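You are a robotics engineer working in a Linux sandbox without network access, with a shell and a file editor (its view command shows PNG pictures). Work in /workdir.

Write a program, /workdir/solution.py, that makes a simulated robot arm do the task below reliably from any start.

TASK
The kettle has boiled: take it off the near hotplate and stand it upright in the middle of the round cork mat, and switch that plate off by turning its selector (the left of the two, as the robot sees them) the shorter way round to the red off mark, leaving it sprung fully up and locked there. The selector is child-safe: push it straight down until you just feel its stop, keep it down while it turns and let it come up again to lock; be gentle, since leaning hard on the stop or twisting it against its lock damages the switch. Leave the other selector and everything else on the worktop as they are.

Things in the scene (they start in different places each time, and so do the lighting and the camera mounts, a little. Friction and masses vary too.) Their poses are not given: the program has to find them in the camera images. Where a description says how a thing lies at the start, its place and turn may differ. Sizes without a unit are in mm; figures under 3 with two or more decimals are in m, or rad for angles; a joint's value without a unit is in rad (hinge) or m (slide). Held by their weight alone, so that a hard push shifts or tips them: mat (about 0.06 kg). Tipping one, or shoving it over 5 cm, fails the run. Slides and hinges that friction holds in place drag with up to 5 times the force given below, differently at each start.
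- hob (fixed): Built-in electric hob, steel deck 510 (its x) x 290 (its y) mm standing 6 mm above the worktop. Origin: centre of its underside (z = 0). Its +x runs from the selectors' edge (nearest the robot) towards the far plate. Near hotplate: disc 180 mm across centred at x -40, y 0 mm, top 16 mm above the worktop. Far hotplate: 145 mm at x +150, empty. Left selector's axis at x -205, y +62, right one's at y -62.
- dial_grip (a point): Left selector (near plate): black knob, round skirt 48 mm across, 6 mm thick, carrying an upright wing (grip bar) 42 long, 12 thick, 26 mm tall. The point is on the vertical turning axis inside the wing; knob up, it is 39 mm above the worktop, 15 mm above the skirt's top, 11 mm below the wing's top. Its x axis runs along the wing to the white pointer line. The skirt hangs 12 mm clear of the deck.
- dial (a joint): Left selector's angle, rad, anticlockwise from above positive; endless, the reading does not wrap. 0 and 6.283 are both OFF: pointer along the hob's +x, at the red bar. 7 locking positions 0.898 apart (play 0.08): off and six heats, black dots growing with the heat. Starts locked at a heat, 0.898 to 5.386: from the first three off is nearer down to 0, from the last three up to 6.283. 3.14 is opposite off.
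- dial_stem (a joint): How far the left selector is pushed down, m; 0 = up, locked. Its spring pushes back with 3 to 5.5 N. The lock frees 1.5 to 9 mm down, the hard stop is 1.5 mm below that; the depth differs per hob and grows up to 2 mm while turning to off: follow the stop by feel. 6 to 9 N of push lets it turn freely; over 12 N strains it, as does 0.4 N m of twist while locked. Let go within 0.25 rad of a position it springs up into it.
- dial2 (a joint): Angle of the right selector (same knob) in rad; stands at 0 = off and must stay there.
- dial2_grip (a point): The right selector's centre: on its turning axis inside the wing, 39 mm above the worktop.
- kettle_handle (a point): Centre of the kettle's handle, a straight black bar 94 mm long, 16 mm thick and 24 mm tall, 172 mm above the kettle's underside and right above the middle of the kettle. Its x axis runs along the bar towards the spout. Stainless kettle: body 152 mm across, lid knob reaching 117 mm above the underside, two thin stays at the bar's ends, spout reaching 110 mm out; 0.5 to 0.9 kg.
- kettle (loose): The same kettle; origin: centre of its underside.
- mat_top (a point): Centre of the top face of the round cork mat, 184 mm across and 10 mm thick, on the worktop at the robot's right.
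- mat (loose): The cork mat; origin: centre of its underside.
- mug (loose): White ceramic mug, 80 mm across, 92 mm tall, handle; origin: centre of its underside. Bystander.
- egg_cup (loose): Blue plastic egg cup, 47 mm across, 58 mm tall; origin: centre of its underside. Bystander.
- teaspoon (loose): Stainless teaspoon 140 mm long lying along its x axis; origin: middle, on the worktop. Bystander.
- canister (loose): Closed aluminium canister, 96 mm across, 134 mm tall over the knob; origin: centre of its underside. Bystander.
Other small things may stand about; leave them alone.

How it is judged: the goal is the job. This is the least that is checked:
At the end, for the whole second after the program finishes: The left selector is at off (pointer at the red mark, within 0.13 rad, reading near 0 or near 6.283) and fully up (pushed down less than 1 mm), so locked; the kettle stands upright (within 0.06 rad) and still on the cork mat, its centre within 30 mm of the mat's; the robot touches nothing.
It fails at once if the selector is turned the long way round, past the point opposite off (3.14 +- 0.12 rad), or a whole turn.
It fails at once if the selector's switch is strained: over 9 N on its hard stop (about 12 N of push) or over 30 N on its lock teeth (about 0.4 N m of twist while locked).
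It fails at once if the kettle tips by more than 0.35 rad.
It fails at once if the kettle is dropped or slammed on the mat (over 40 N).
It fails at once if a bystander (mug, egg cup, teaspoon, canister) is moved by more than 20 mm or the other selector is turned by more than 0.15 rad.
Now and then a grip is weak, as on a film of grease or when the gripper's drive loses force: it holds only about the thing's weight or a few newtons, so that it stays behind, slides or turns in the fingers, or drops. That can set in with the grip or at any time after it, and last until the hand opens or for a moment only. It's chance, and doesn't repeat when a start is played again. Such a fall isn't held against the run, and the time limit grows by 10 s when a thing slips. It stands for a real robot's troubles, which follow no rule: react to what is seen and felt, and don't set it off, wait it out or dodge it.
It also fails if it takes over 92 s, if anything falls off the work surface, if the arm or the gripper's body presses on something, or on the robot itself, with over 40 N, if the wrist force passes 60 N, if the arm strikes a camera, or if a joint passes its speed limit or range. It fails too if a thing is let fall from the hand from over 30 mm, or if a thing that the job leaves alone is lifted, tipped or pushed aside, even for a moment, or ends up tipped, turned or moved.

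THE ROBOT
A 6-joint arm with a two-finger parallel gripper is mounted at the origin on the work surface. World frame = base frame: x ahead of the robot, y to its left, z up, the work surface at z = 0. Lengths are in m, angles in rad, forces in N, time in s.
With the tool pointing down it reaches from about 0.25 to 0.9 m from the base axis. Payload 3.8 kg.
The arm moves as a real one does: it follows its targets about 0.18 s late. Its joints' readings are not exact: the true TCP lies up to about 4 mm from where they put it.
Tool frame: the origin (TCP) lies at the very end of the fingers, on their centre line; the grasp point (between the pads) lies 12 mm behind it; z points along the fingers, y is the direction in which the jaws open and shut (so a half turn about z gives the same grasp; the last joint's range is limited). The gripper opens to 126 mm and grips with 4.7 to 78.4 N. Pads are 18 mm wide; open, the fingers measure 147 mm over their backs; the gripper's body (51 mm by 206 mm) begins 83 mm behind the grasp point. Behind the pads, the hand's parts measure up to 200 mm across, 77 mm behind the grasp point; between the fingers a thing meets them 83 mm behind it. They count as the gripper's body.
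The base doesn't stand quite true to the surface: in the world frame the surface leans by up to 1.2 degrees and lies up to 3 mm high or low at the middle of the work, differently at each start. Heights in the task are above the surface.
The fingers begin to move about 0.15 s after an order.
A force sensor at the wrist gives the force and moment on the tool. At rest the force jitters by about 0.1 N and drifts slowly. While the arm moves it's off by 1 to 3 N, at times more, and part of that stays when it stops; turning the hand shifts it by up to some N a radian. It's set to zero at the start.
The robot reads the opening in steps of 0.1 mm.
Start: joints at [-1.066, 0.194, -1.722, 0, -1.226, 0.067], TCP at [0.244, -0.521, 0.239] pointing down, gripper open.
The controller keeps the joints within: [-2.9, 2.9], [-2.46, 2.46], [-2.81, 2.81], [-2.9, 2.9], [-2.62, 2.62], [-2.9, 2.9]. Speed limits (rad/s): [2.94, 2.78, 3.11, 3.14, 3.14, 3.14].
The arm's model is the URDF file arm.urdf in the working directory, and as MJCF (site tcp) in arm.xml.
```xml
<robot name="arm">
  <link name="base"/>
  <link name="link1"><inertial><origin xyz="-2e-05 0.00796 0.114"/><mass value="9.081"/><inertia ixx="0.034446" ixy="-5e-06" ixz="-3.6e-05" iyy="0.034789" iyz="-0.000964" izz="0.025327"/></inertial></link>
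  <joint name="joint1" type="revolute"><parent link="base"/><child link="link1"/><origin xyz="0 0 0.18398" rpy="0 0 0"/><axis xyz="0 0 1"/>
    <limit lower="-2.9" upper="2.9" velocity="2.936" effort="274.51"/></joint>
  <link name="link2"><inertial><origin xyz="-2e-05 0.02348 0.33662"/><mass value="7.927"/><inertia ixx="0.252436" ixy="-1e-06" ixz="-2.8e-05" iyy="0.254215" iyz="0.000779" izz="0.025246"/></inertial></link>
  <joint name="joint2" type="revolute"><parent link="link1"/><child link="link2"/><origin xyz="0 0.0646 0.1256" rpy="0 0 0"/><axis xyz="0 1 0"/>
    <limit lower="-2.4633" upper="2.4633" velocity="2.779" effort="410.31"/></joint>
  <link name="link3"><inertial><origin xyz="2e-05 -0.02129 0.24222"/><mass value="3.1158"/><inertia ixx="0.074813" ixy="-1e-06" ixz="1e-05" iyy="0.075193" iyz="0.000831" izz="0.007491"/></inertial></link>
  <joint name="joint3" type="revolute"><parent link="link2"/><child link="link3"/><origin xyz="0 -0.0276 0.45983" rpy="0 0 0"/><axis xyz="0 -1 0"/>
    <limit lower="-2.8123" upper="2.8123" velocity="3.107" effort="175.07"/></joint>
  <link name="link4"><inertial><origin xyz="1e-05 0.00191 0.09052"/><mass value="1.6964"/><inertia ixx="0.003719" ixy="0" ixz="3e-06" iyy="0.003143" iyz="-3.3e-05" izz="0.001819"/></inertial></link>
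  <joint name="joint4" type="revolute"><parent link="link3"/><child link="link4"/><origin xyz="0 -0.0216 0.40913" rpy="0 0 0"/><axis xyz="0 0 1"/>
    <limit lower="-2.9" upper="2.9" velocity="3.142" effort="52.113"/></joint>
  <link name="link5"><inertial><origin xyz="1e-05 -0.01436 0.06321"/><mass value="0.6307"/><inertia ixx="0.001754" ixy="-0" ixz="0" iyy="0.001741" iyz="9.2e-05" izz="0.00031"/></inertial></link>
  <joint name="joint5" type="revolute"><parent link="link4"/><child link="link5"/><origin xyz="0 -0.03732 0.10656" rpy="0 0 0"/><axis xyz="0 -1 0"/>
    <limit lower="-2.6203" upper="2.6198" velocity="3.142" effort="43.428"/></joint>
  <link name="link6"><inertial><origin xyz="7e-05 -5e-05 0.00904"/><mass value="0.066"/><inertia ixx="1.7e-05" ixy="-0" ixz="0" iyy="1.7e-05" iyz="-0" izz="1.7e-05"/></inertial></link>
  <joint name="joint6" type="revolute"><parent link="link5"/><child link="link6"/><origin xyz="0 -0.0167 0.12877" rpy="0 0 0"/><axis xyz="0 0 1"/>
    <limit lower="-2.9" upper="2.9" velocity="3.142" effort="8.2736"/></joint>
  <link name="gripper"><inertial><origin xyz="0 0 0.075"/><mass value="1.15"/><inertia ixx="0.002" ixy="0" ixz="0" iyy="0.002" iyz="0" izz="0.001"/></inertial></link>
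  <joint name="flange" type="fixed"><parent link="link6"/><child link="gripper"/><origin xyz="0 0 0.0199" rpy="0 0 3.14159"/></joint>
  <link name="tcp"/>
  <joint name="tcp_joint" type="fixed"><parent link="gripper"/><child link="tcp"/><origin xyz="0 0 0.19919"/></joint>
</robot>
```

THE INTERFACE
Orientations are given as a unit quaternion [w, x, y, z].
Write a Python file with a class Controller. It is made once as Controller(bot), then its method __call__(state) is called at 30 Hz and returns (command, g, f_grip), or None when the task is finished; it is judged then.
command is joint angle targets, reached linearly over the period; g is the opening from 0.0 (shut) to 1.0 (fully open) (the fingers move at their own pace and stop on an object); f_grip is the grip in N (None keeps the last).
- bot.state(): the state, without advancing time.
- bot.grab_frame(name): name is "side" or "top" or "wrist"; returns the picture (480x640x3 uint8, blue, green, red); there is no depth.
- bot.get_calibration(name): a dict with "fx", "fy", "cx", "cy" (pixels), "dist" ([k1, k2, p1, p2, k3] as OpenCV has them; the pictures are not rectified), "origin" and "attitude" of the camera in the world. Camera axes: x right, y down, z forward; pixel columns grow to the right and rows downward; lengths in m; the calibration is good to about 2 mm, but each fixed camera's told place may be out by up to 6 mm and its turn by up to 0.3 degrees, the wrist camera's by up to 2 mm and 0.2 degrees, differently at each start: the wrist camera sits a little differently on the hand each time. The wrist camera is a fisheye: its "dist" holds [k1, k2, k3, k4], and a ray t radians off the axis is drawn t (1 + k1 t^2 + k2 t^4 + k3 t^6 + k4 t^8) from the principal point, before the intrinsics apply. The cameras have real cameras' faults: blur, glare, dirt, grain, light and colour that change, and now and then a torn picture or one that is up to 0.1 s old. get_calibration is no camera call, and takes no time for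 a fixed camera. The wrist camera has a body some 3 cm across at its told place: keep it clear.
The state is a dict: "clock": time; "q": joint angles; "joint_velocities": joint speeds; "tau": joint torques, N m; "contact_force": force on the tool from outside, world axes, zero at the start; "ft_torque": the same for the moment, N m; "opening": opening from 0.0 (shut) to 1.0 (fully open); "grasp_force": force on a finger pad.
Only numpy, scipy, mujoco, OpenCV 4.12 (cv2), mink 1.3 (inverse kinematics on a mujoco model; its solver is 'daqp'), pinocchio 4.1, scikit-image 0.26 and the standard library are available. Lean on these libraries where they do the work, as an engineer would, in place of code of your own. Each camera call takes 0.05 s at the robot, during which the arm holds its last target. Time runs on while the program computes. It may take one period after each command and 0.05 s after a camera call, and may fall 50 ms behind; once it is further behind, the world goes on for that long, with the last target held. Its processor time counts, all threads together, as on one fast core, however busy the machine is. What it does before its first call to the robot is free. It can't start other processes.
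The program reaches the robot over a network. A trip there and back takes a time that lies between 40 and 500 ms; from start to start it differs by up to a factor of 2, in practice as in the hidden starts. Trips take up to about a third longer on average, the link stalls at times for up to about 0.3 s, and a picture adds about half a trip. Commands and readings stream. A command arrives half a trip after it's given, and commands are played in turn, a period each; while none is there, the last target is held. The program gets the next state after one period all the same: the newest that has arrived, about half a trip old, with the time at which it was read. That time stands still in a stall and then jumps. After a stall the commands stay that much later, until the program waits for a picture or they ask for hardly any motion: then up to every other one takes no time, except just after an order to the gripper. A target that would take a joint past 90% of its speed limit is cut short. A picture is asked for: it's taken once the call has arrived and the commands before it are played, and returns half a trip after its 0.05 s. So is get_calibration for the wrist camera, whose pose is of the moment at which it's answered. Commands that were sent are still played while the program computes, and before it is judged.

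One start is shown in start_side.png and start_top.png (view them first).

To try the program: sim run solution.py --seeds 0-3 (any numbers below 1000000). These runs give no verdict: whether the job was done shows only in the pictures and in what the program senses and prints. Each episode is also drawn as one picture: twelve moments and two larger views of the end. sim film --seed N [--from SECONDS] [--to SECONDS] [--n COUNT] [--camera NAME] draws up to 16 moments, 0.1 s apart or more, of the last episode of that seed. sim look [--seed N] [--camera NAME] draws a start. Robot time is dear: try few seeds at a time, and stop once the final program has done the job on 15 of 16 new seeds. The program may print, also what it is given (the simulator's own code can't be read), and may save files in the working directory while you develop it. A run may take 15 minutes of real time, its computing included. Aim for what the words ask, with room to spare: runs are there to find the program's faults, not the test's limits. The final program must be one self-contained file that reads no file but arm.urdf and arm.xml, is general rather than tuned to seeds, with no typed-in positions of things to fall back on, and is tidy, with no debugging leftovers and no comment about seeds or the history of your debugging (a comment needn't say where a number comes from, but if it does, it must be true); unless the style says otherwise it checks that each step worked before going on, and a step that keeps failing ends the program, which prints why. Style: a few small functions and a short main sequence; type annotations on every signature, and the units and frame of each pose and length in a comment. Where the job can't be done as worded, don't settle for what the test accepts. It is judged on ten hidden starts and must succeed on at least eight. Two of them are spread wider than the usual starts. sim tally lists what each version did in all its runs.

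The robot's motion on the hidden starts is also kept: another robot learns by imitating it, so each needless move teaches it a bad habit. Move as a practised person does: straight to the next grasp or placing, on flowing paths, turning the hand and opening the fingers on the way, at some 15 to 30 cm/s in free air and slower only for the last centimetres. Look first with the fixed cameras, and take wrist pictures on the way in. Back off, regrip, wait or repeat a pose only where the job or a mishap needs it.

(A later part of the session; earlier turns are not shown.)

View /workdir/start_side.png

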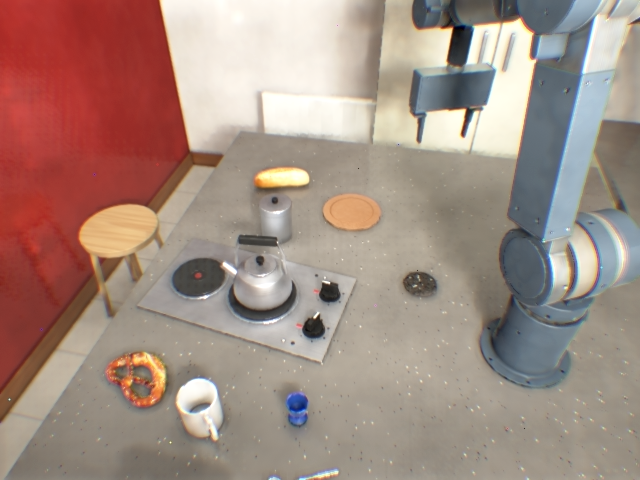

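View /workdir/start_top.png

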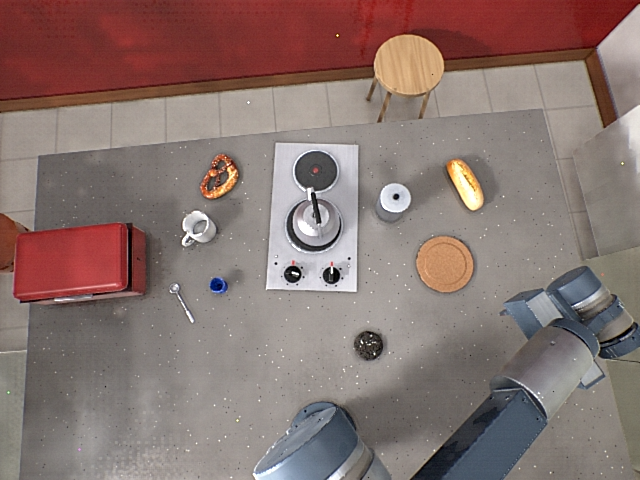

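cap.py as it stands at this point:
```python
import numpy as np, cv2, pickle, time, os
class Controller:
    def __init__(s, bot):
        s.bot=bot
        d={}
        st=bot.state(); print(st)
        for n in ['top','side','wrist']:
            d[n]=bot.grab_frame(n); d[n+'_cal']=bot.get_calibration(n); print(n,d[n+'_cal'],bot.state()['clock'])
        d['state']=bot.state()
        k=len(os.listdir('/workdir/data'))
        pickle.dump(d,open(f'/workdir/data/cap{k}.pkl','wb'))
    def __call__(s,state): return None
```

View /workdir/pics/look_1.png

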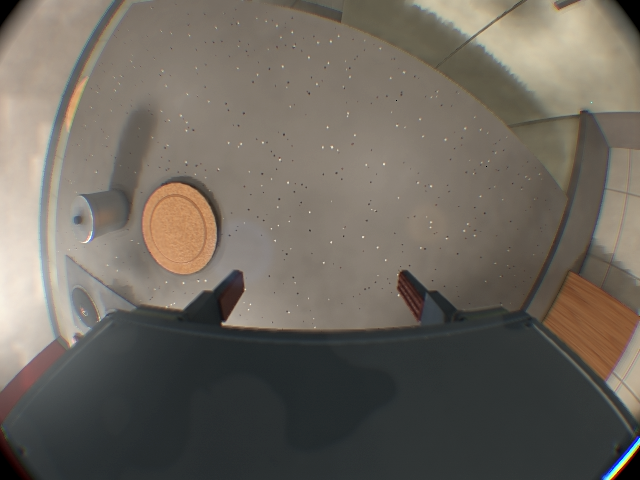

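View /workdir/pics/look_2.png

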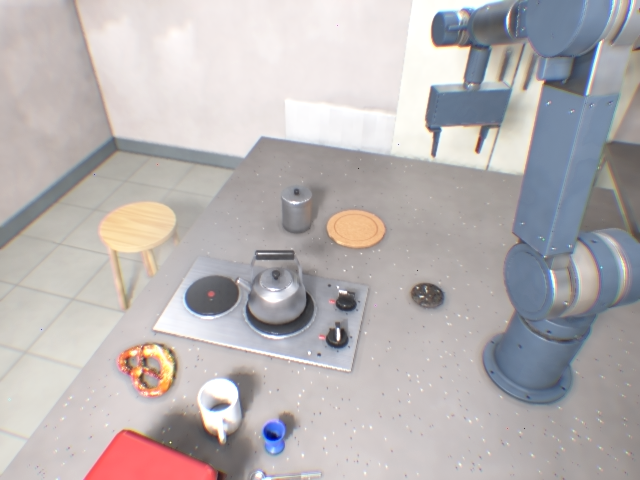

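```bash
cd /workdir; sed -i 's/; print(st)//; s/; print(n,d.*$//' cap.py; sim run cap.py --seeds 2-13 | grep -c ran; cat > v.py <<'E'
import pickle,cv2,numpy as np
D=[pickle.load(open(f'data/cap{k}.pkl','rb')) for k in range(14)]
for n in ['top','side']:
    ims=[d[n][90:360,150:560] if n=='top' else d[n][150:420,80:490] for d in D[:12]]
    cv2.imwrite(f'pics/all_{n}.png',np.vstack([np.hstack(ims[i:i+4]) for i in (0,4,8)]))
for d in D: print(d['state']['clock'],d['top_cal']['origin'],d['side_cal']['origin'],d['wrist_cal']['origin'])
E
python v.py
```

View /workdir/pics/all_top.png

View /workdir/pics/all_side.png

```text
12
0.825 [ 0.3190057  -0.06313897  1.24974635] [0.32746169 0.75580235 0.90599044] [ 0.27752956 -0.59296612  0.41622946]
0.9167 [ 0.32211076 -0.03726132  1.27199997] [0.34179065 0.78116401 0.91123133] [ 0.27752155 -0.59297103  0.41622815]
0.8833 [ 0.30801873 -0.03936104  1.27224144] [0.31970622 0.77111936 0.94045606] [ 0.27753388 -0.59296504  0.41622702]
0.9 [ 0.30029814 -0.04581397  1.26740409] [0.28895247 0.7845471  0.89246274] [ 0.277538   -0.5929677   0.41622528]
0.8417 [ 0.31148679 -0.04844592  1.25855913] [0.31008771 0.76103472 0.92732565] [ 0.27753278 -0.59296407  0.41622888]
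1.1667 [ 0.31710713 -0.04725867  1.2774226 ] [0.35322617 0.75628833 0.92579309] [ 0.27752256 -0.59297179  0.41622736]
0.95 [ 0.35621137 -0.05720747  1.26689536] [0.34030431 0.76322655 0.91582772] [ 0.27752319 -0.59296931  0.41622904]
0.8333 [ 0.34182401 -0.02808574  1.2652814 ] [0.34824752 0.76904334 0.93272377] [ 0.27752754 -0.59297148  0.4162254 ]
1.15 [ 0.28613671 -0.06840927  1.25097476] [0.30008746 0.74662135 0.92678942] [ 0.27779694 -0.59343853  0.41711889]
1.0417 [ 0.3285669  -0.03024925  1.27517501] [0.35256548 0.78890348 0.91302037] [ 0.27752235 -0.59297285  0.41622417]
1.15 [ 0.35529051 -0.058085    1.28266598] [0.35698847 0.77756637 0.94374649] [ 0.27752397 -0.59296754  0.41622961]
1.0583 [ 0.29811162 -0.03842372  1.27418379] [0.32666142 0.76986667 0.92716547] [ 0.27753186 -0.59297243  0.41622161]
0.8417 [ 0.35019133 -0.04848495  1.27738352] [0.32447462 0.76725706 0.93207352] [ 0.27752564 -0.59296806  0.4162261 ]
1.1 [ 0.3040904  -0.01995888  1.25944798] [0.29803764 0.79349006 0.91684188] [ 0.27779452 -0.59344631  0.41710824]
```

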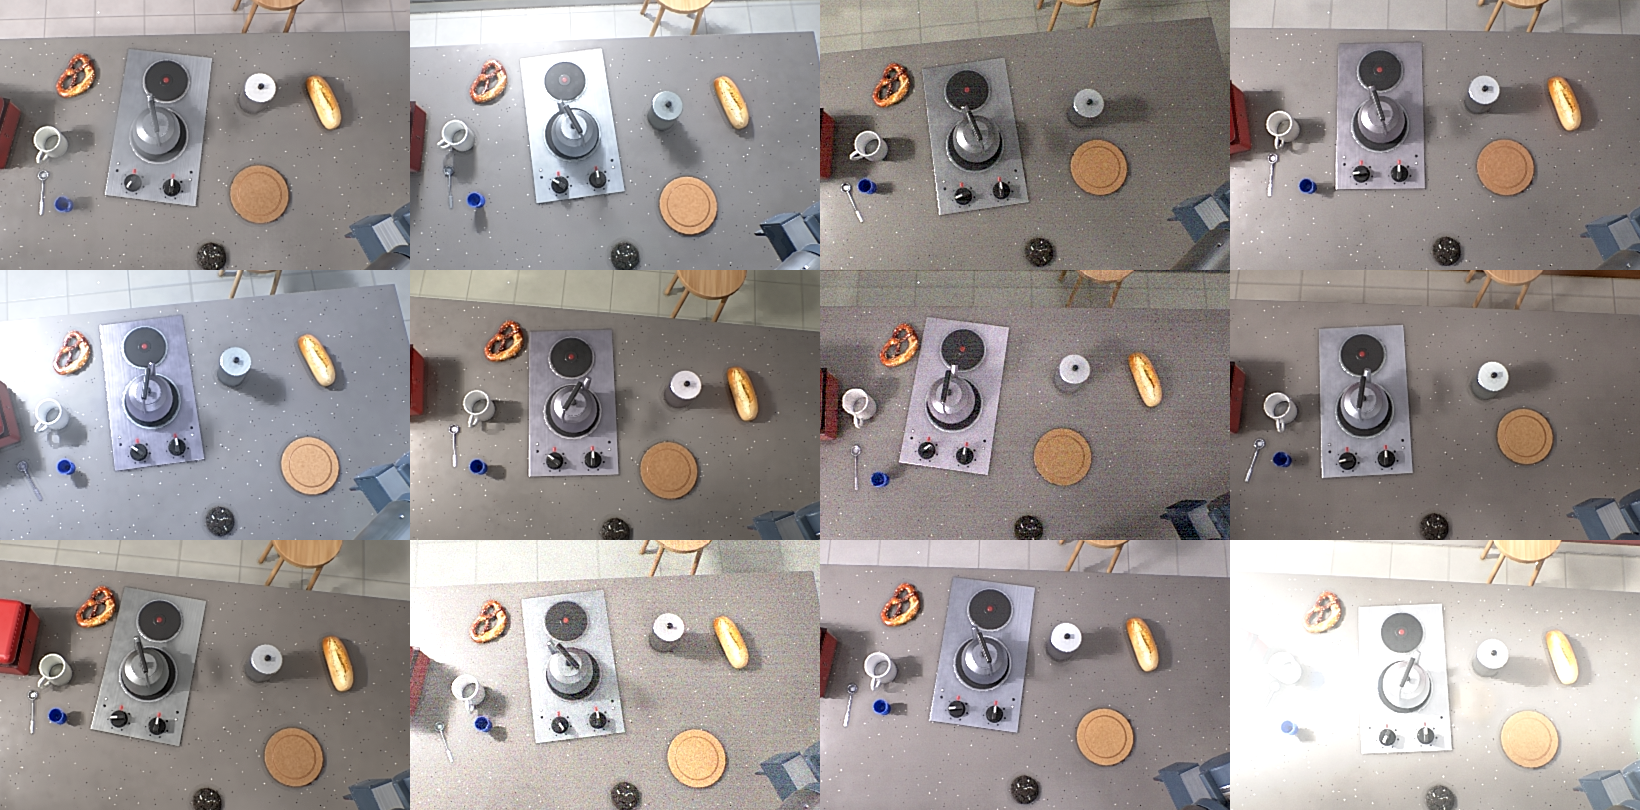

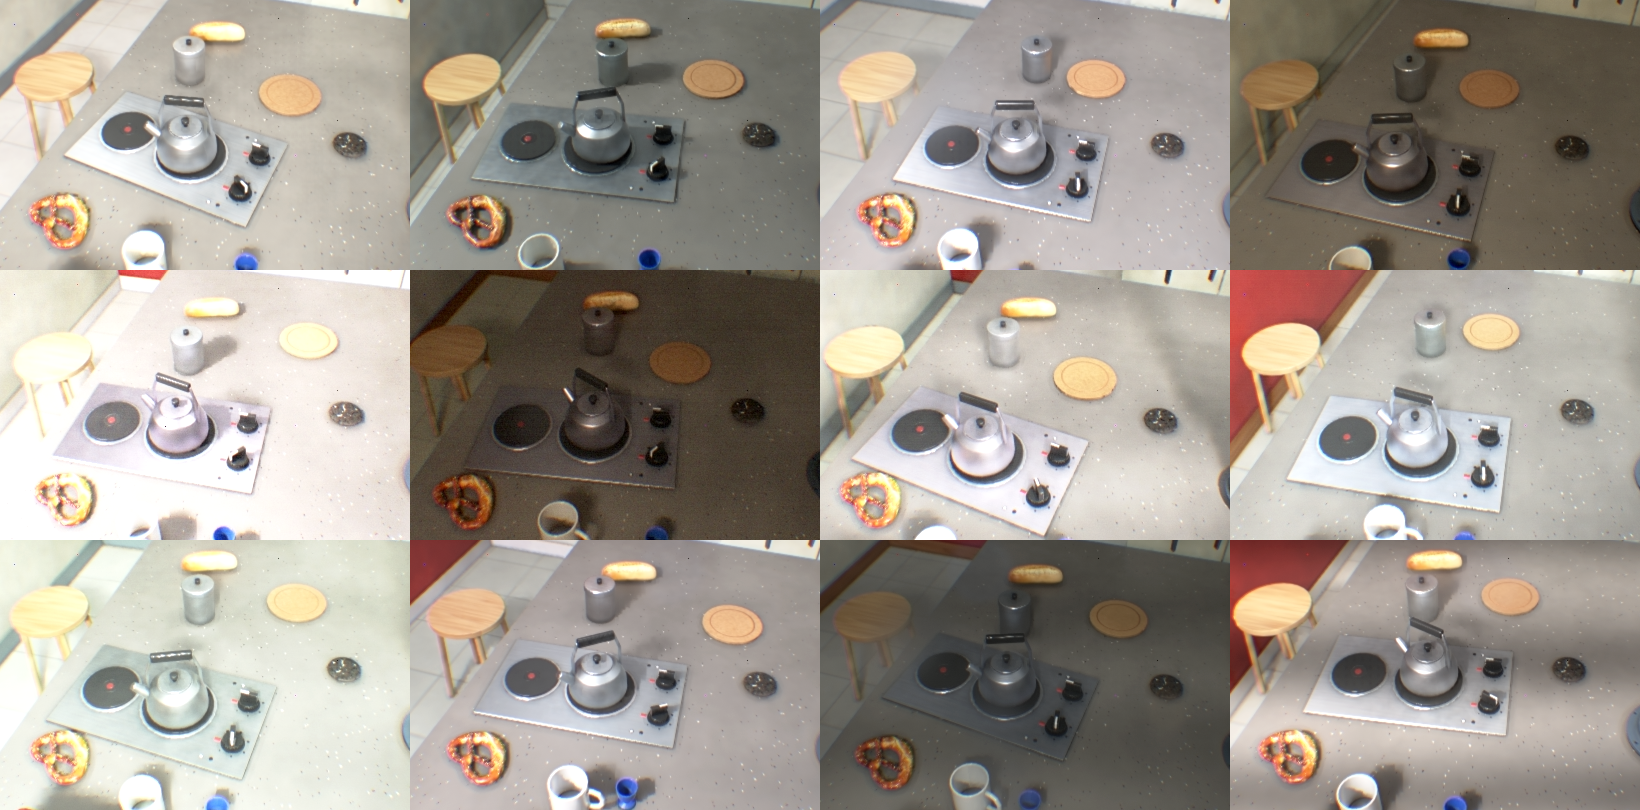

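```bash
cd /workdir; cat > geo.py <<'E'
import pickle,cv2,numpy as np,mujoco
from scipy.spatial.transform import Rotation as Rot
D=[pickle.load(open(f'data/cap{k}.pkl','rb')) for k in range(14)]
def RR(c): return Rot.from_quat(c['attitude'],scalar_first=True).as_matrix()
def proj(c,P):
    p=(P.reshape(-1,3)-c['origin'])@RR(c); K=np.array([[c['fx'],0,c['cx']],[0,c['fy'],c['cy']],[0,0,1]])
    if len(c['dist'])==4: u=cv2.fisheye.projectPoints(p[None],np.zeros(3),np.zeros(3),K,c['dist'])[0]
    else: u=cv2.projectPoints(p,np.zeros(3),np.zeros(3),K,c['dist'])[0]
    return u.reshape(P.shape[:-1]+(2,))
def ortho(im,c,z,x0,x1,y0,y1,s):
    X,Y=np.meshgrid(np.arange(x1,x0,-s),np.arange(y1,y0,-s),indexing='ij')
    u=proj(c,np.stack([X,Y,X*0+z],-1)).astype(np.float32)
    return cv2.remap(im,u[...,0],u[...,1],cv2.INTER_CUBIC)
if __name__=='__main__':
    cv2.imwrite('pics/o.png',np.vstack([np.hstack([ortho(D[k][n],D[k][n+'_cal'],.016,.3,.95,-.25,.25,.001) for k in (0,7,11)]) for n in ('top','side')]))
    m=mujoco.MjModel.from_xml_path('arm.xml'); d=mujoco.MjData(m)
    for x in D[:9]:
        d.qpos[:]=x['state']['q']; mujoco.mj_kinematics(m,d); R=d.site_xmat[0].reshape(3,3); p=d.site_xpos[0]
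        c=x['wrist_cal']; print(R.T@(c['origin']-p), Rot.from_matrix(R.T@RR(c)).as_rotvec())
    print(p,R,R.T@RR(c))
E
python geo.py
```

View /workdir/pics/o.png

```text
[ 8.01119470e-02  4.26112260e-06 -1.78996822e-01] [-0.21154782 -0.21110667  1.56134222]
[ 8.01116653e-02  7.27208907e-06 -1.78996935e-01] [-0.21154302 -0.21110595  1.56134399]
[ 8.01112250e-02  2.89190937e-06 -1.78993279e-01] [-0.2115456  -0.21111149  1.56134552]
[ 8.01109661e-02  8.10389064e-06 -1.78995145e-01] [-0.2115482  -0.21111316  1.56134744]
[ 8.01129121e-02  4.76316470e-06 -1.78993931e-01] [-0.21154924 -0.211108    1.56134201]
[ 8.01132011e-02  4.35320114e-06 -1.79001133e-01] [-0.21154005 -0.21109864  1.56133861]
[ 8.01118590e-02  6.59910717e-06 -1.78993933e-01] [-0.21155027 -0.21110838  1.56134333]
[ 8.01134174e-02  2.55880956e-06 -1.78991634e-01] [-0.21154609 -0.21111231  1.5613425 ]
[ 8.01113732e-02  7.84347145e-06 -1.78994393e-01] [-0.21154366 -0.21111431  1.56134939]
[ 0.24380257 -0.52078258  0.23817107] [[ 4.23939642e-01 -9.05690418e-01 -2.18341059e-04]
 [-9.05690258e-01 -4.23939697e-01  5.39308902e-04]
 [-5.81010347e-04 -3.08850529e-05 -9.99999831e-01]] [[-8.55323501e-04 -9.63987286e-01 -2.65946950e-01]
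 [ 9.99999558e-01 -9.28488760e-04  1.49384070e-04]
 [-3.90933098e-04 -2.65946704e-01  9.63987654e-01]]
```

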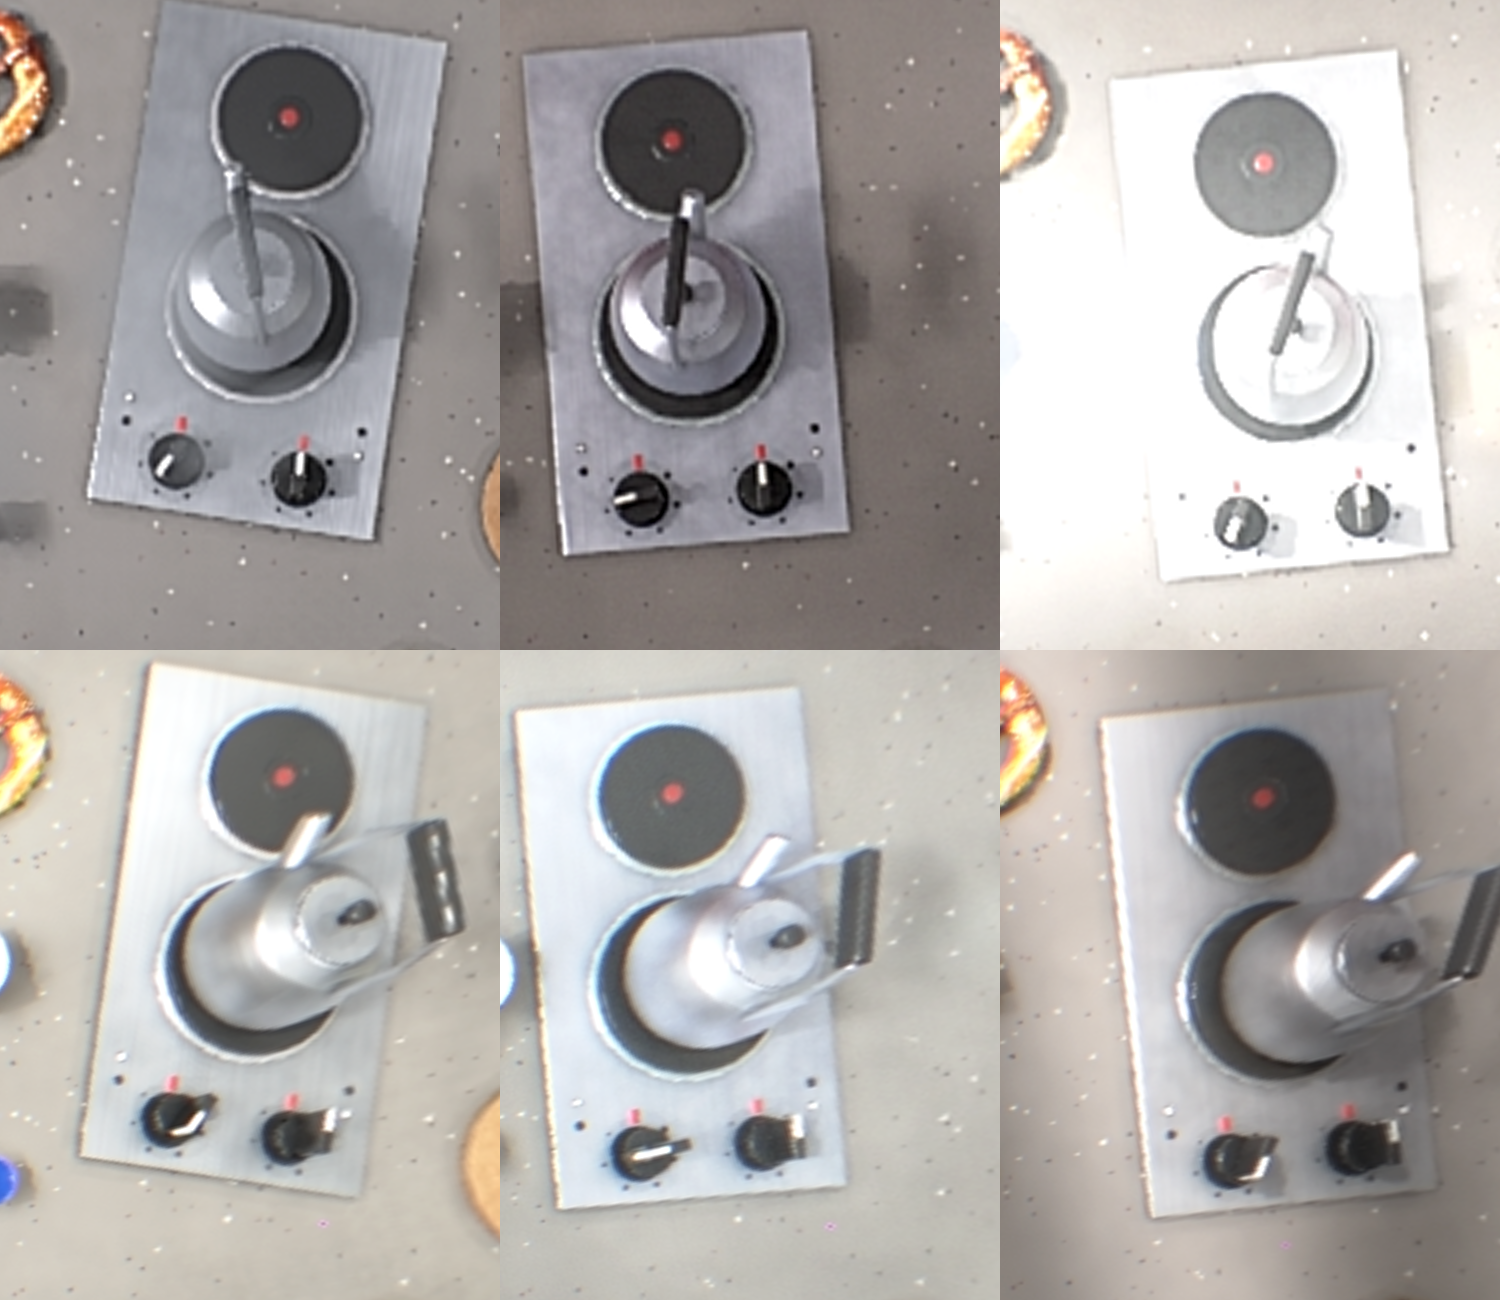

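```bash
cd /workdir; cat > vis.py <<'E'
from __future__ import annotations

from dataclasses import dataclass, replace
from typing import Any, Callable, Generator, Iterable

import cv2
import mink
import mujoco
import numpy as np
from scipy.optimize import least_squares
from scipy.spatial.transform import Rotation

cv2.setNumThreads(1)
Array = np.ndarray

def disc(x: float, y: float, radius: float, *heights: float) -> Array:
    a = np.linspace(0, 2 * np.pi, 40, endpoint=False)
    return np.vstack([np.c_[x + radius * np.cos(a), y + radius * np.sin(a), np.full(40, z)] for z in heights])

def place(pose: Array, points: Array) -> Array:
    c, s = np.cos(pose[3]), np.sin(pose[3])
    return np.asarray(points) @ np.array([[c, s, 0], [-s, c, 0], [0, 0, 1]]) + pose[:3]

HOB = [disc(.150, 0, .0725, .016), disc(-.040, 0, .090, .016), disc(-.205, .062, .024, .018, .024), disc(-.205, -.062, .024, .018, .024)]
HANDLE = [np.array([[x, .008 * np.cos(a), .012 * np.sin(a)] for x in (-.047, .047) for a in np.arange(16) * np.pi / 8])]
MAT = [disc(0, 0, .092, 0, -.004)]

@dataclass
class View:
    image: Array
    origin: Array
    axes: Array
    matrix: Array
    dist: Array

    def project(self, points: Array) -> Array:
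        local = (points.reshape(1, -1, 3) - self.origin) @ self.axes
        lens = cv2.fisheye if len(self.dist) == 4 else cv2
        return lens.projectPoints(local, np.zeros(3), np.zeros(3), self.matrix, self.dist)[0].reshape(-1, 2)

    def plan(self, corner: Array, size: int, step: float) -> Array:
        rays = self.axes.T @ np.c_[[step, 0, 0], [0, step, 0], corner - self.origin]
        lens = cv2.fisheye if len(self.dist) == 4 else cv2
        maps = lens.initUndistortRectifyMap(self.matrix, self.dist, np.linalg.inv(rays), np.eye(3), (size, size), cv2.CV_32FC1)
        return cv2.remap(self.image, *maps, cv2.INTER_LINEAR, borderMode=cv2.BORDER_REPLICATE)

def make_view(img, cal):
    K = np.array([[cal['fx'], 0, cal['cx']], [0, cal['fy'], cal['cy']], [0, 0, 1]])
    return View(img, np.array(cal['origin']), Rotation.from_quat(cal['attitude'], scalar_first=True).as_matrix(), K, np.array(cal['dist']))

def darkness(view: View) -> View:
    grey = cv2.cvtColor(view.image, cv2.COLOR_BGR2GRAY).astype(np.float32)
    return replace(view, image=-np.log(cv2.GaussianBlur(grey, (0, 0), .6) + 20))

def warmth(view: View) -> View:
    blue, _, red = cv2.split(cv2.GaussianBlur(view.image.astype(np.float32), (0, 0), .8) + 10)
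    return replace(view, image=np.log(red / blue))

def slopes(image: Array) -> Array:
    image = cv2.GaussianBlur(image, (0, 0), 1)
    return np.dstack([cv2.Sobel(image, cv2.CV_32F, 1, 0), cv2.Sobel(image, cv2.CV_32F, 0, 1)]) / 8

def search(views, parts, centre, reach, yaws, step):
    half = int(np.linalg.norm(np.vstack(parts)[:, :2], axis=1).max() / step) + 10
    span = int(reach / step)
    level = centre + [0, 0, np.vstack(parts)[:, 2].mean()]
    fields = []
    for view in views:
        g = slopes(view.plan(level - np.array([1, 1, 0]) * (span + half) * step, 2 * (span + half) + 1, step))
        fields.append(g / (np.linalg.norm(g, axis=2, keepdims=True) + .02))
    best, pose = -np.inf, None
    for yaw in yaws:
        score = 0
        for view, field in zip(views, fields):
            mask = np.zeros((2 * half + 1, 2 * half + 1), np.uint8)
            for part in parts:
                rays = place(np.r_[centre, yaw], part) - view.origin
                flat = (view.origin + rays * (level[2] - view.origin[2]) / rays[:, 2:] - level)[:, :2] / step + half
                cv2.fillConvexPoly(mask, cv2.convexHull(np.int32(flat * 16)), 255, cv2.LINE_AA, 4)
            edges = slopes(mask.astype(np.float32))
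            score = score + cv2.matchTemplate(field, edges, cv2.TM_CCORR) / np.linalg.norm(edges, axis=2).sum()
        _, peak, _, (col, row) = cv2.minMaxLoc(score / len(views))
        if peak > best:
            best, pose = peak, np.r_[centre + np.array([col - span, row - span, 0]) * step, yaw]
    return pose, best

def outline(view, part, pose):
    pixels = view.project(place(pose, part))
    ring = cv2.convexHull(pixels.astype(np.float32), returnPoints=False)[:, 0]
    ring = np.r_[ring, ring[0]]
    sides = np.diff(pixels[ring], axis=0)
    lengths = np.linalg.norm(sides, axis=1)
    arc = np.r_[0, np.cumsum(lengths)]
    at = np.linspace(0, arc[-1], int(np.clip(arc[-1] / 3, 24, 80)), endpoint=False) + .1
    side = np.searchsorted(arc, at) - 1
    points = np.stack([np.interp(at, arc, part[ring, i]) for i in range(3)], 1)
    return points, (sides[side] / lengths[side, None])[:, ::-1] * [1, -1]

def find_edges(view, parts, pose, reach):
    points, normals = map(np.vstack, zip(*(outline(view, part, pose) for part in parts)))
    pixels = view.project(place(pose, points))
    offsets = np.arange(-reach - 1, reach + 1.01, .25)
    probes = (pixels[:, None] + normals[:, None] * offsets[:, None]).astype(np.float32)
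    profile = cv2.remap(view.image, probes, None, cv2.INTER_CUBIC, borderMode=cv2.BORDER_REPLICATE)
    drop = profile[:, :-8] - profile[:, 8:]
    peak = drop.argmax(1)
    seen = (drop.max(1) > .08) & (peak > 0) & (peak < drop.shape[1] - 1)
    return points[seen], normals[seen], (pixels + normals * offsets[4 + peak, None])[seen], len(points)

def refine(views, parts, guess, spread, reaches=(5, 3, 2)):
    x = np.r_[guess, 0]
    for reach in reaches:
        found = [find_edges(view, parts, x[:4], reach) for view in views]
        def misfit(x):
            errors = [((v.project(place(x, p)) - e) * n).sum(1) + x[4] for v, (p, n, e, _) in zip(views, found) if len(p)]
            return np.concatenate(errors + [(x - np.r_[guess, 0]) / np.r_[spread, .3]])
        n = 5
        fit = least_squares(misfit, x, loss='cauchy', f_scale=reach / 4, x_scale=[.001, .001, .001, .01, 1], max_nfev=6)
        x = fit.x
    return x[:4], (np.abs(fit.fun[:-5]) < 1).sum() / sum(f[3] for f in found)
E
cat > t1.py <<'E'
from vis import *
from geo import D
import time
np.set_printoptions(precision=4,suppress=True,linewidth=200)
for k,d in enumerate(D):
    t=time.process_time()
    raw=[make_view(d[n],d[n+'_cal']) for n in('top','side')]
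    V=[darkness(v) for v in raw]
    hob,s=search(V[:1],HOB,np.array([.6,0,0]),.3,np.arange(-.8,.81,.05),.005)
    hs=[]
    for v in V:
        h,s2=search([v],HOB,hob[:3],.03,[hob[3]],.003)
        hs.append(refine([v],HOB,h,[.05,.05,1e-5,.1]))
    hob=(hs[0][0]+hs[1][0])/2
    for v,r,h in zip(V,raw,hs): v.origin=r.origin=v.origin+(hob-h[0])[:3]
    t1=time.process_time()-t
    han,sh=search(V,HANDLE,place(hob,[-.04,0,.188]),.05,np.arange(-1.57,1.57,.08),.003)
    han2,qh=refine(V,HANDLE,han,[.01,.01,.005,.2],(3,2))
    W=[warmth(v) for v in raw]
    mat,sm=search(W,MAT,np.array([.5,-.35,.01]),.35,[0],.005)
    mat2,qm=refine(W,MAT,mat,[.02,.02,.01,.1],(4,2))
    print(k,'hob',hob,'%.2f'%s,hs[0][0]-hs[1][0],'%.2f %.2f'%(hs[0][1],hs[1][1]),'\n   han',han2,han2-han,'%.2f %.2f'%(sh,qh),'mat',mat2[:3],'%.2f %.2f'%(sm,qm),'t %.2f %.2f'%(t1,time.process_time()-t))
E
OMP_NUM_THREADS=1 python t1.py
python - <<'E'
from geo import *
cv2.imwrite('pics/o.png',np.vstack([np.hstack([cv2.resize(D[k]['wrist'][250:350,170:470],None,fx=2,fy=2,interpolation=cv2.INTER_CUBIC) for k in range(i,i+3)]) for i in (0,3,6,9)]))
E
```

View /workdir/pics/o.png

```text
0 hob [ 0.6775 -0.0121 -0.     -0.1584] 0.67 [ 0.0107 -0.009   0.      0.0093] 0.74 0.56 
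   han [ 0.6467 -0.0035  0.1916  0.1711] [-0.0004  0.0023  0.0036 -0.0189] 0.57 0.91 mat [ 0.4399 -0.322   0.0075] 0.77 0.91 t 0.16 0.28
1 hob [ 0.6861 -0.0027 -0.      0.1025] 0.74 [-0.0008 -0.002   0.      0.007 ] 0.70 0.60 
   han [ 0.6406 -0.0162  0.1938  0.4641] [-0.0028 -0.0004  0.0058  0.0341] 0.63 0.82 mat [ 0.3959 -0.3659  0.0223] 0.77 0.96 t 0.15 0.26
2 hob [ 0.6629  0.0072 -0.      0.0347] 0.73 [-0.0001 -0.0123  0.      0.0233] 0.76 0.66 
   han [ 0.6343 -0.0103  0.1862  0.286 ] [-0.0006 -0.0011 -0.0018  0.016 ] 0.60 0.70 mat [ 0.5045 -0.3907  0.0043] 0.79 0.96 t 0.15 0.26
3 hob [0.6948 0.055  0.     0.022 ] 0.72 [ 0.0004 -0.007  -0.      0.0352] 0.78 0.61 
   han [0.6605 0.0418 0.1885 0.3135] [-0.0003 -0.0003  0.0005  0.0435] 0.59 0.74 mat [ 0.5199 -0.359   0.0092] 0.80 0.99 t 0.15 0.26
4 hob [ 0.6946  0.0122 -0.      0.0282] 0.67 [-0.0015 -0.0059  0.     -0.011 ] 0.77 0.65 
   han [ 0.6535  0.0099  0.1868 -0.2254] [-0.0011 -0.0011 -0.0012  0.0646] 0.59 0.73 mat [ 0.3876 -0.4701  0.0053] 0.59 0.67 t 0.15 0.26
5 hob [ 0.6607  0.0134 -0.      0.1209] 0.76 [-0.0023 -0.0113  0.     -0.0022] 0.82 0.63 
   han [ 0.62    0.0068  0.1938 -0.434 ] [-0.0009  0.0012  0.0058  0.016 ] 0.60 0.87 mat [ 0.4549 -0.3183  0.0149] 0.80 0.88 t 0.15 0.26
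6 hob [ 0.6884  0.0707 -0.     -0.1316] 0.76 [-0.0029 -0.0058  0.     -0.0078] 0.74 0.64 
   han [ 0.6541  0.0816  0.1934 -0.1465] [-0.0037  0.0026  0.0054 -0.0165] 0.70 0.90 mat [ 0.4795 -0.2793  0.0118] 0.79 0.94 t 0.15 0.25
7 hob [ 0.6575  0.0658 -0.      0.0817] 0.75 [ 0.0053 -0.0011  0.     -0.0029] 0.77 0.68 
   han [ 0.6246  0.0604  0.1917 -0.0825] [-0.002   0.0009  0.0037  0.0475] 0.67 0.88 mat [ 0.5447 -0.4637  0.0155] 0.76 0.97 t 0.15 0.26
8 hob [ 0.6781  0.0589 -0.     -0.0856] 0.73 [-0.0033 -0.0049 -0.      0.0104] 0.82 0.63 
   han [0.6342 0.0633 0.189  0.3718] [-0.001   0.0009  0.001   0.0218] 0.61 0.81 mat [ 0.4186 -0.4275  0.0019] 0.73 1.00 t 0.15 0.26
9 hob [ 0.6917 -0.0037 -0.      0.086 ] 0.73 [ 0.0106 -0.0198  0.     -0.0216] 0.88 0.55 
   han [0.6618 0.0042 0.1912 0.6847] [0.001  0.0024 0.0032 0.0147] 0.67 0.88 mat [ 0.3575 -0.3904  0.0151] 0.75 0.71 t 0.15 0.26
10 hob [ 0.6933 -0.0179 -0.     -0.104 ] 0.75 [ 0.0031 -0.0184  0.      0.0034] 0.82 0.62 
   han [ 0.6598 -0.0287  0.1884  0.3845] [0.0002 0.     0.0004 0.0345] 0.51 0.73 mat [ 0.4214 -0.4158  0.0145] 0.79 0.95 t 0.14 0.24
11 hob [ 0.6432 -0.0269 -0.      0.0929] 0.69 [-0.0124 -0.0081  0.      0.0302] 0.82 0.72 
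   han [ 0.6063 -0.0399  0.1929 -0.3246] [-0.0001  0.0028  0.0049  0.0454] 0.58 0.67 mat [ 0.4565 -0.4438  0.0156] 0.71 0.95 t 0.13 0.23
12 hob [ 0.6709  0.0433 -0.      0.0227] 0.70 [ 0.0112 -0.0039  0.     -0.0073] 0.77 0.59 
   han [ 0.6384  0.0466  0.1887 -0.2775] [-0.0015 -0.0018  0.0007  0.0125] 0.62 0.70 mat [ 0.4809 -0.4493  0.012 ] 0.79 0.92 t 0.14 0.24
13 hob [ 0.6996  0.0486 -0.      0.068 ] 0.75 [-0.0023 -0.004   0.     -0.0023] 0.81 0.63 
   han [0.6548 0.0542 0.1916 0.0405] [0.0011 0.0023 0.0036 0.0105] 0.76 0.82 mat [ 0.5099 -0.2656  0.0173] 0.80 1.00 t 0.13 0.24
```

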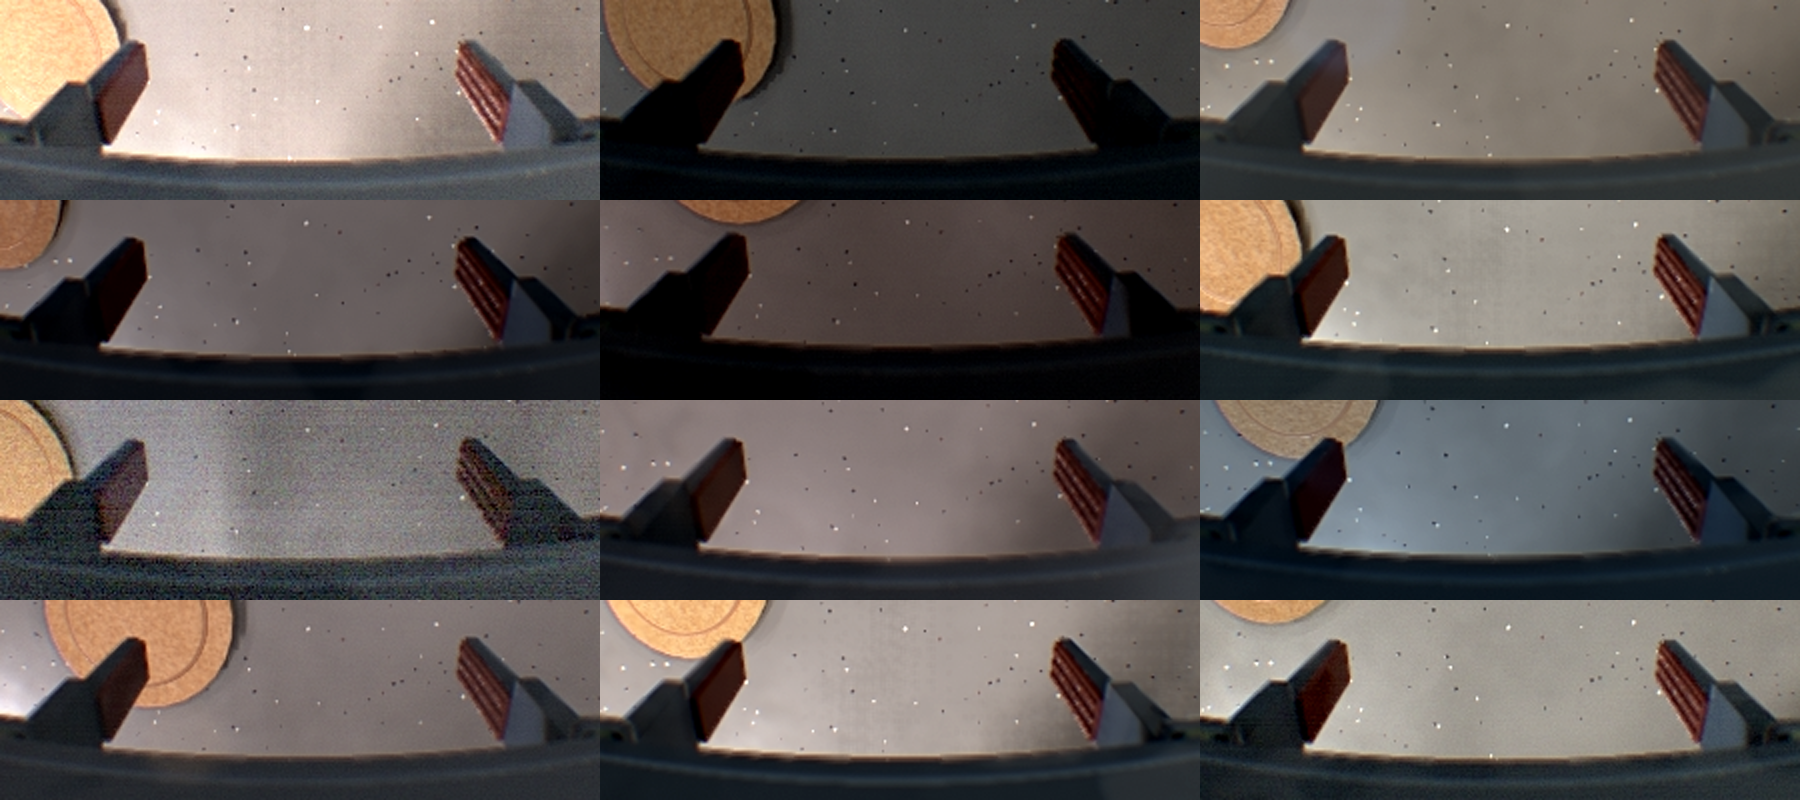

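```bash
cd /workdir; cat > t2.py <<'E'
from vis import *
from geo import D
import time,pickle
np.set_printoptions(precision=4,suppress=True,linewidth=200)
rows=[];rows2=[]
CAN=[disc(0,0,.048,.113)]
KN=[disc(0,0,.009,.119,.133)]
for k,d in enumerate(D):
    raw=[make_view(d[n],d[n+'_cal']) for n in('top','side')]
    V=[darkness(v) for v in raw]
    hob,s=search(V[:1],HOB,np.array([.6,0,0]),.3,np.arange(-.8,.81,.05),.005)
    hs=[]
    for v in V:
        h,s2=search([v],HOB,hob[:3],.03,[hob[3]],.003)
        hs.append(refine([v],HOB,h,[.05,.05,1e-5,.1]))
    hob=(hs[0][0]+hs[1][0])/2
    for v,r,h in zip(V,raw,hs): v.origin=r.origin=v.origin+(hob-h[0])[:3]
    c=place(hob,[-.205,.062,.05])
    rows.append(np.vstack([r.plan(c-[.05,.05,0],200,.0005) for r in raw]))
    W=[warmth(v) for v in raw]
    mat,sm=search(W,MAT,np.array([.5,-.35,.01]),.35,[0],.005)
    can,sc=search(V,KN,np.array([.7,-.33,0]),.18,[0],.003)
    print(k,can,sc,np.linalg.norm((can-mat)[:2]))
    rows2.append(np.vstack([r.plan(can[:3]-[.1,.1,-.115],200,.001) for r in raw]))
cv2.imwrite('pics/o.png',np.vstack([np.hstack(rows[:7]),np.hstack(rows[7:]),np.hstack(rows2[:7]),np.hstack(rows2[7:])]))
E
python t2.py
```

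View /workdir/pics/o.png

```text
0 [ 0.754 -0.324  0.     0.   ] 0.7642987966537476 0.3140254766734699
1 [ 0.697 -0.306  0.     0.   ] 0.7722876071929932 0.309782181540514
2 [ 0.688 -0.36   0.     0.   ] 0.7732909917831421 0.18469975636150682
3 [ 0.742 -0.276  0.     0.   ] 0.7713516354560852 0.23736048533822976
4 [ 0.721 -0.261  0.     0.   ] 0.7550431489944458 0.3862149660487019
5 [ 0.712 -0.339  0.     0.   ] 0.779447078704834 0.25770137756713674
6 [ 0.739 -0.303  0.     0.   ] 0.7839028239250183 0.2600192300580863
7 [ 0.712 -0.336  0.     0.   ] 0.7726147174835205 0.2110213259365033
8 [ 0.694 -0.3    0.     0.   ] 0.7562165260314941 0.29912539176739905
9 [ 0.763 -0.315  0.     0.   ] 0.7564056515693665 0.4108637243661211
10 [ 0.718 -0.273  0.     0.   ] 0.7607792019844055 0.32780787055835003
11 [ 0.7 -0.3  0.   0. ] 0.654046356678009 0.2846928169097351
12 [ 0.745 -0.333  0.     0.   ] 0.8045450448989868 0.2896791328349351
13 [ 0.862 -0.213  0.     0.   ] 0.7395484447479248 0.35658519318670534
```

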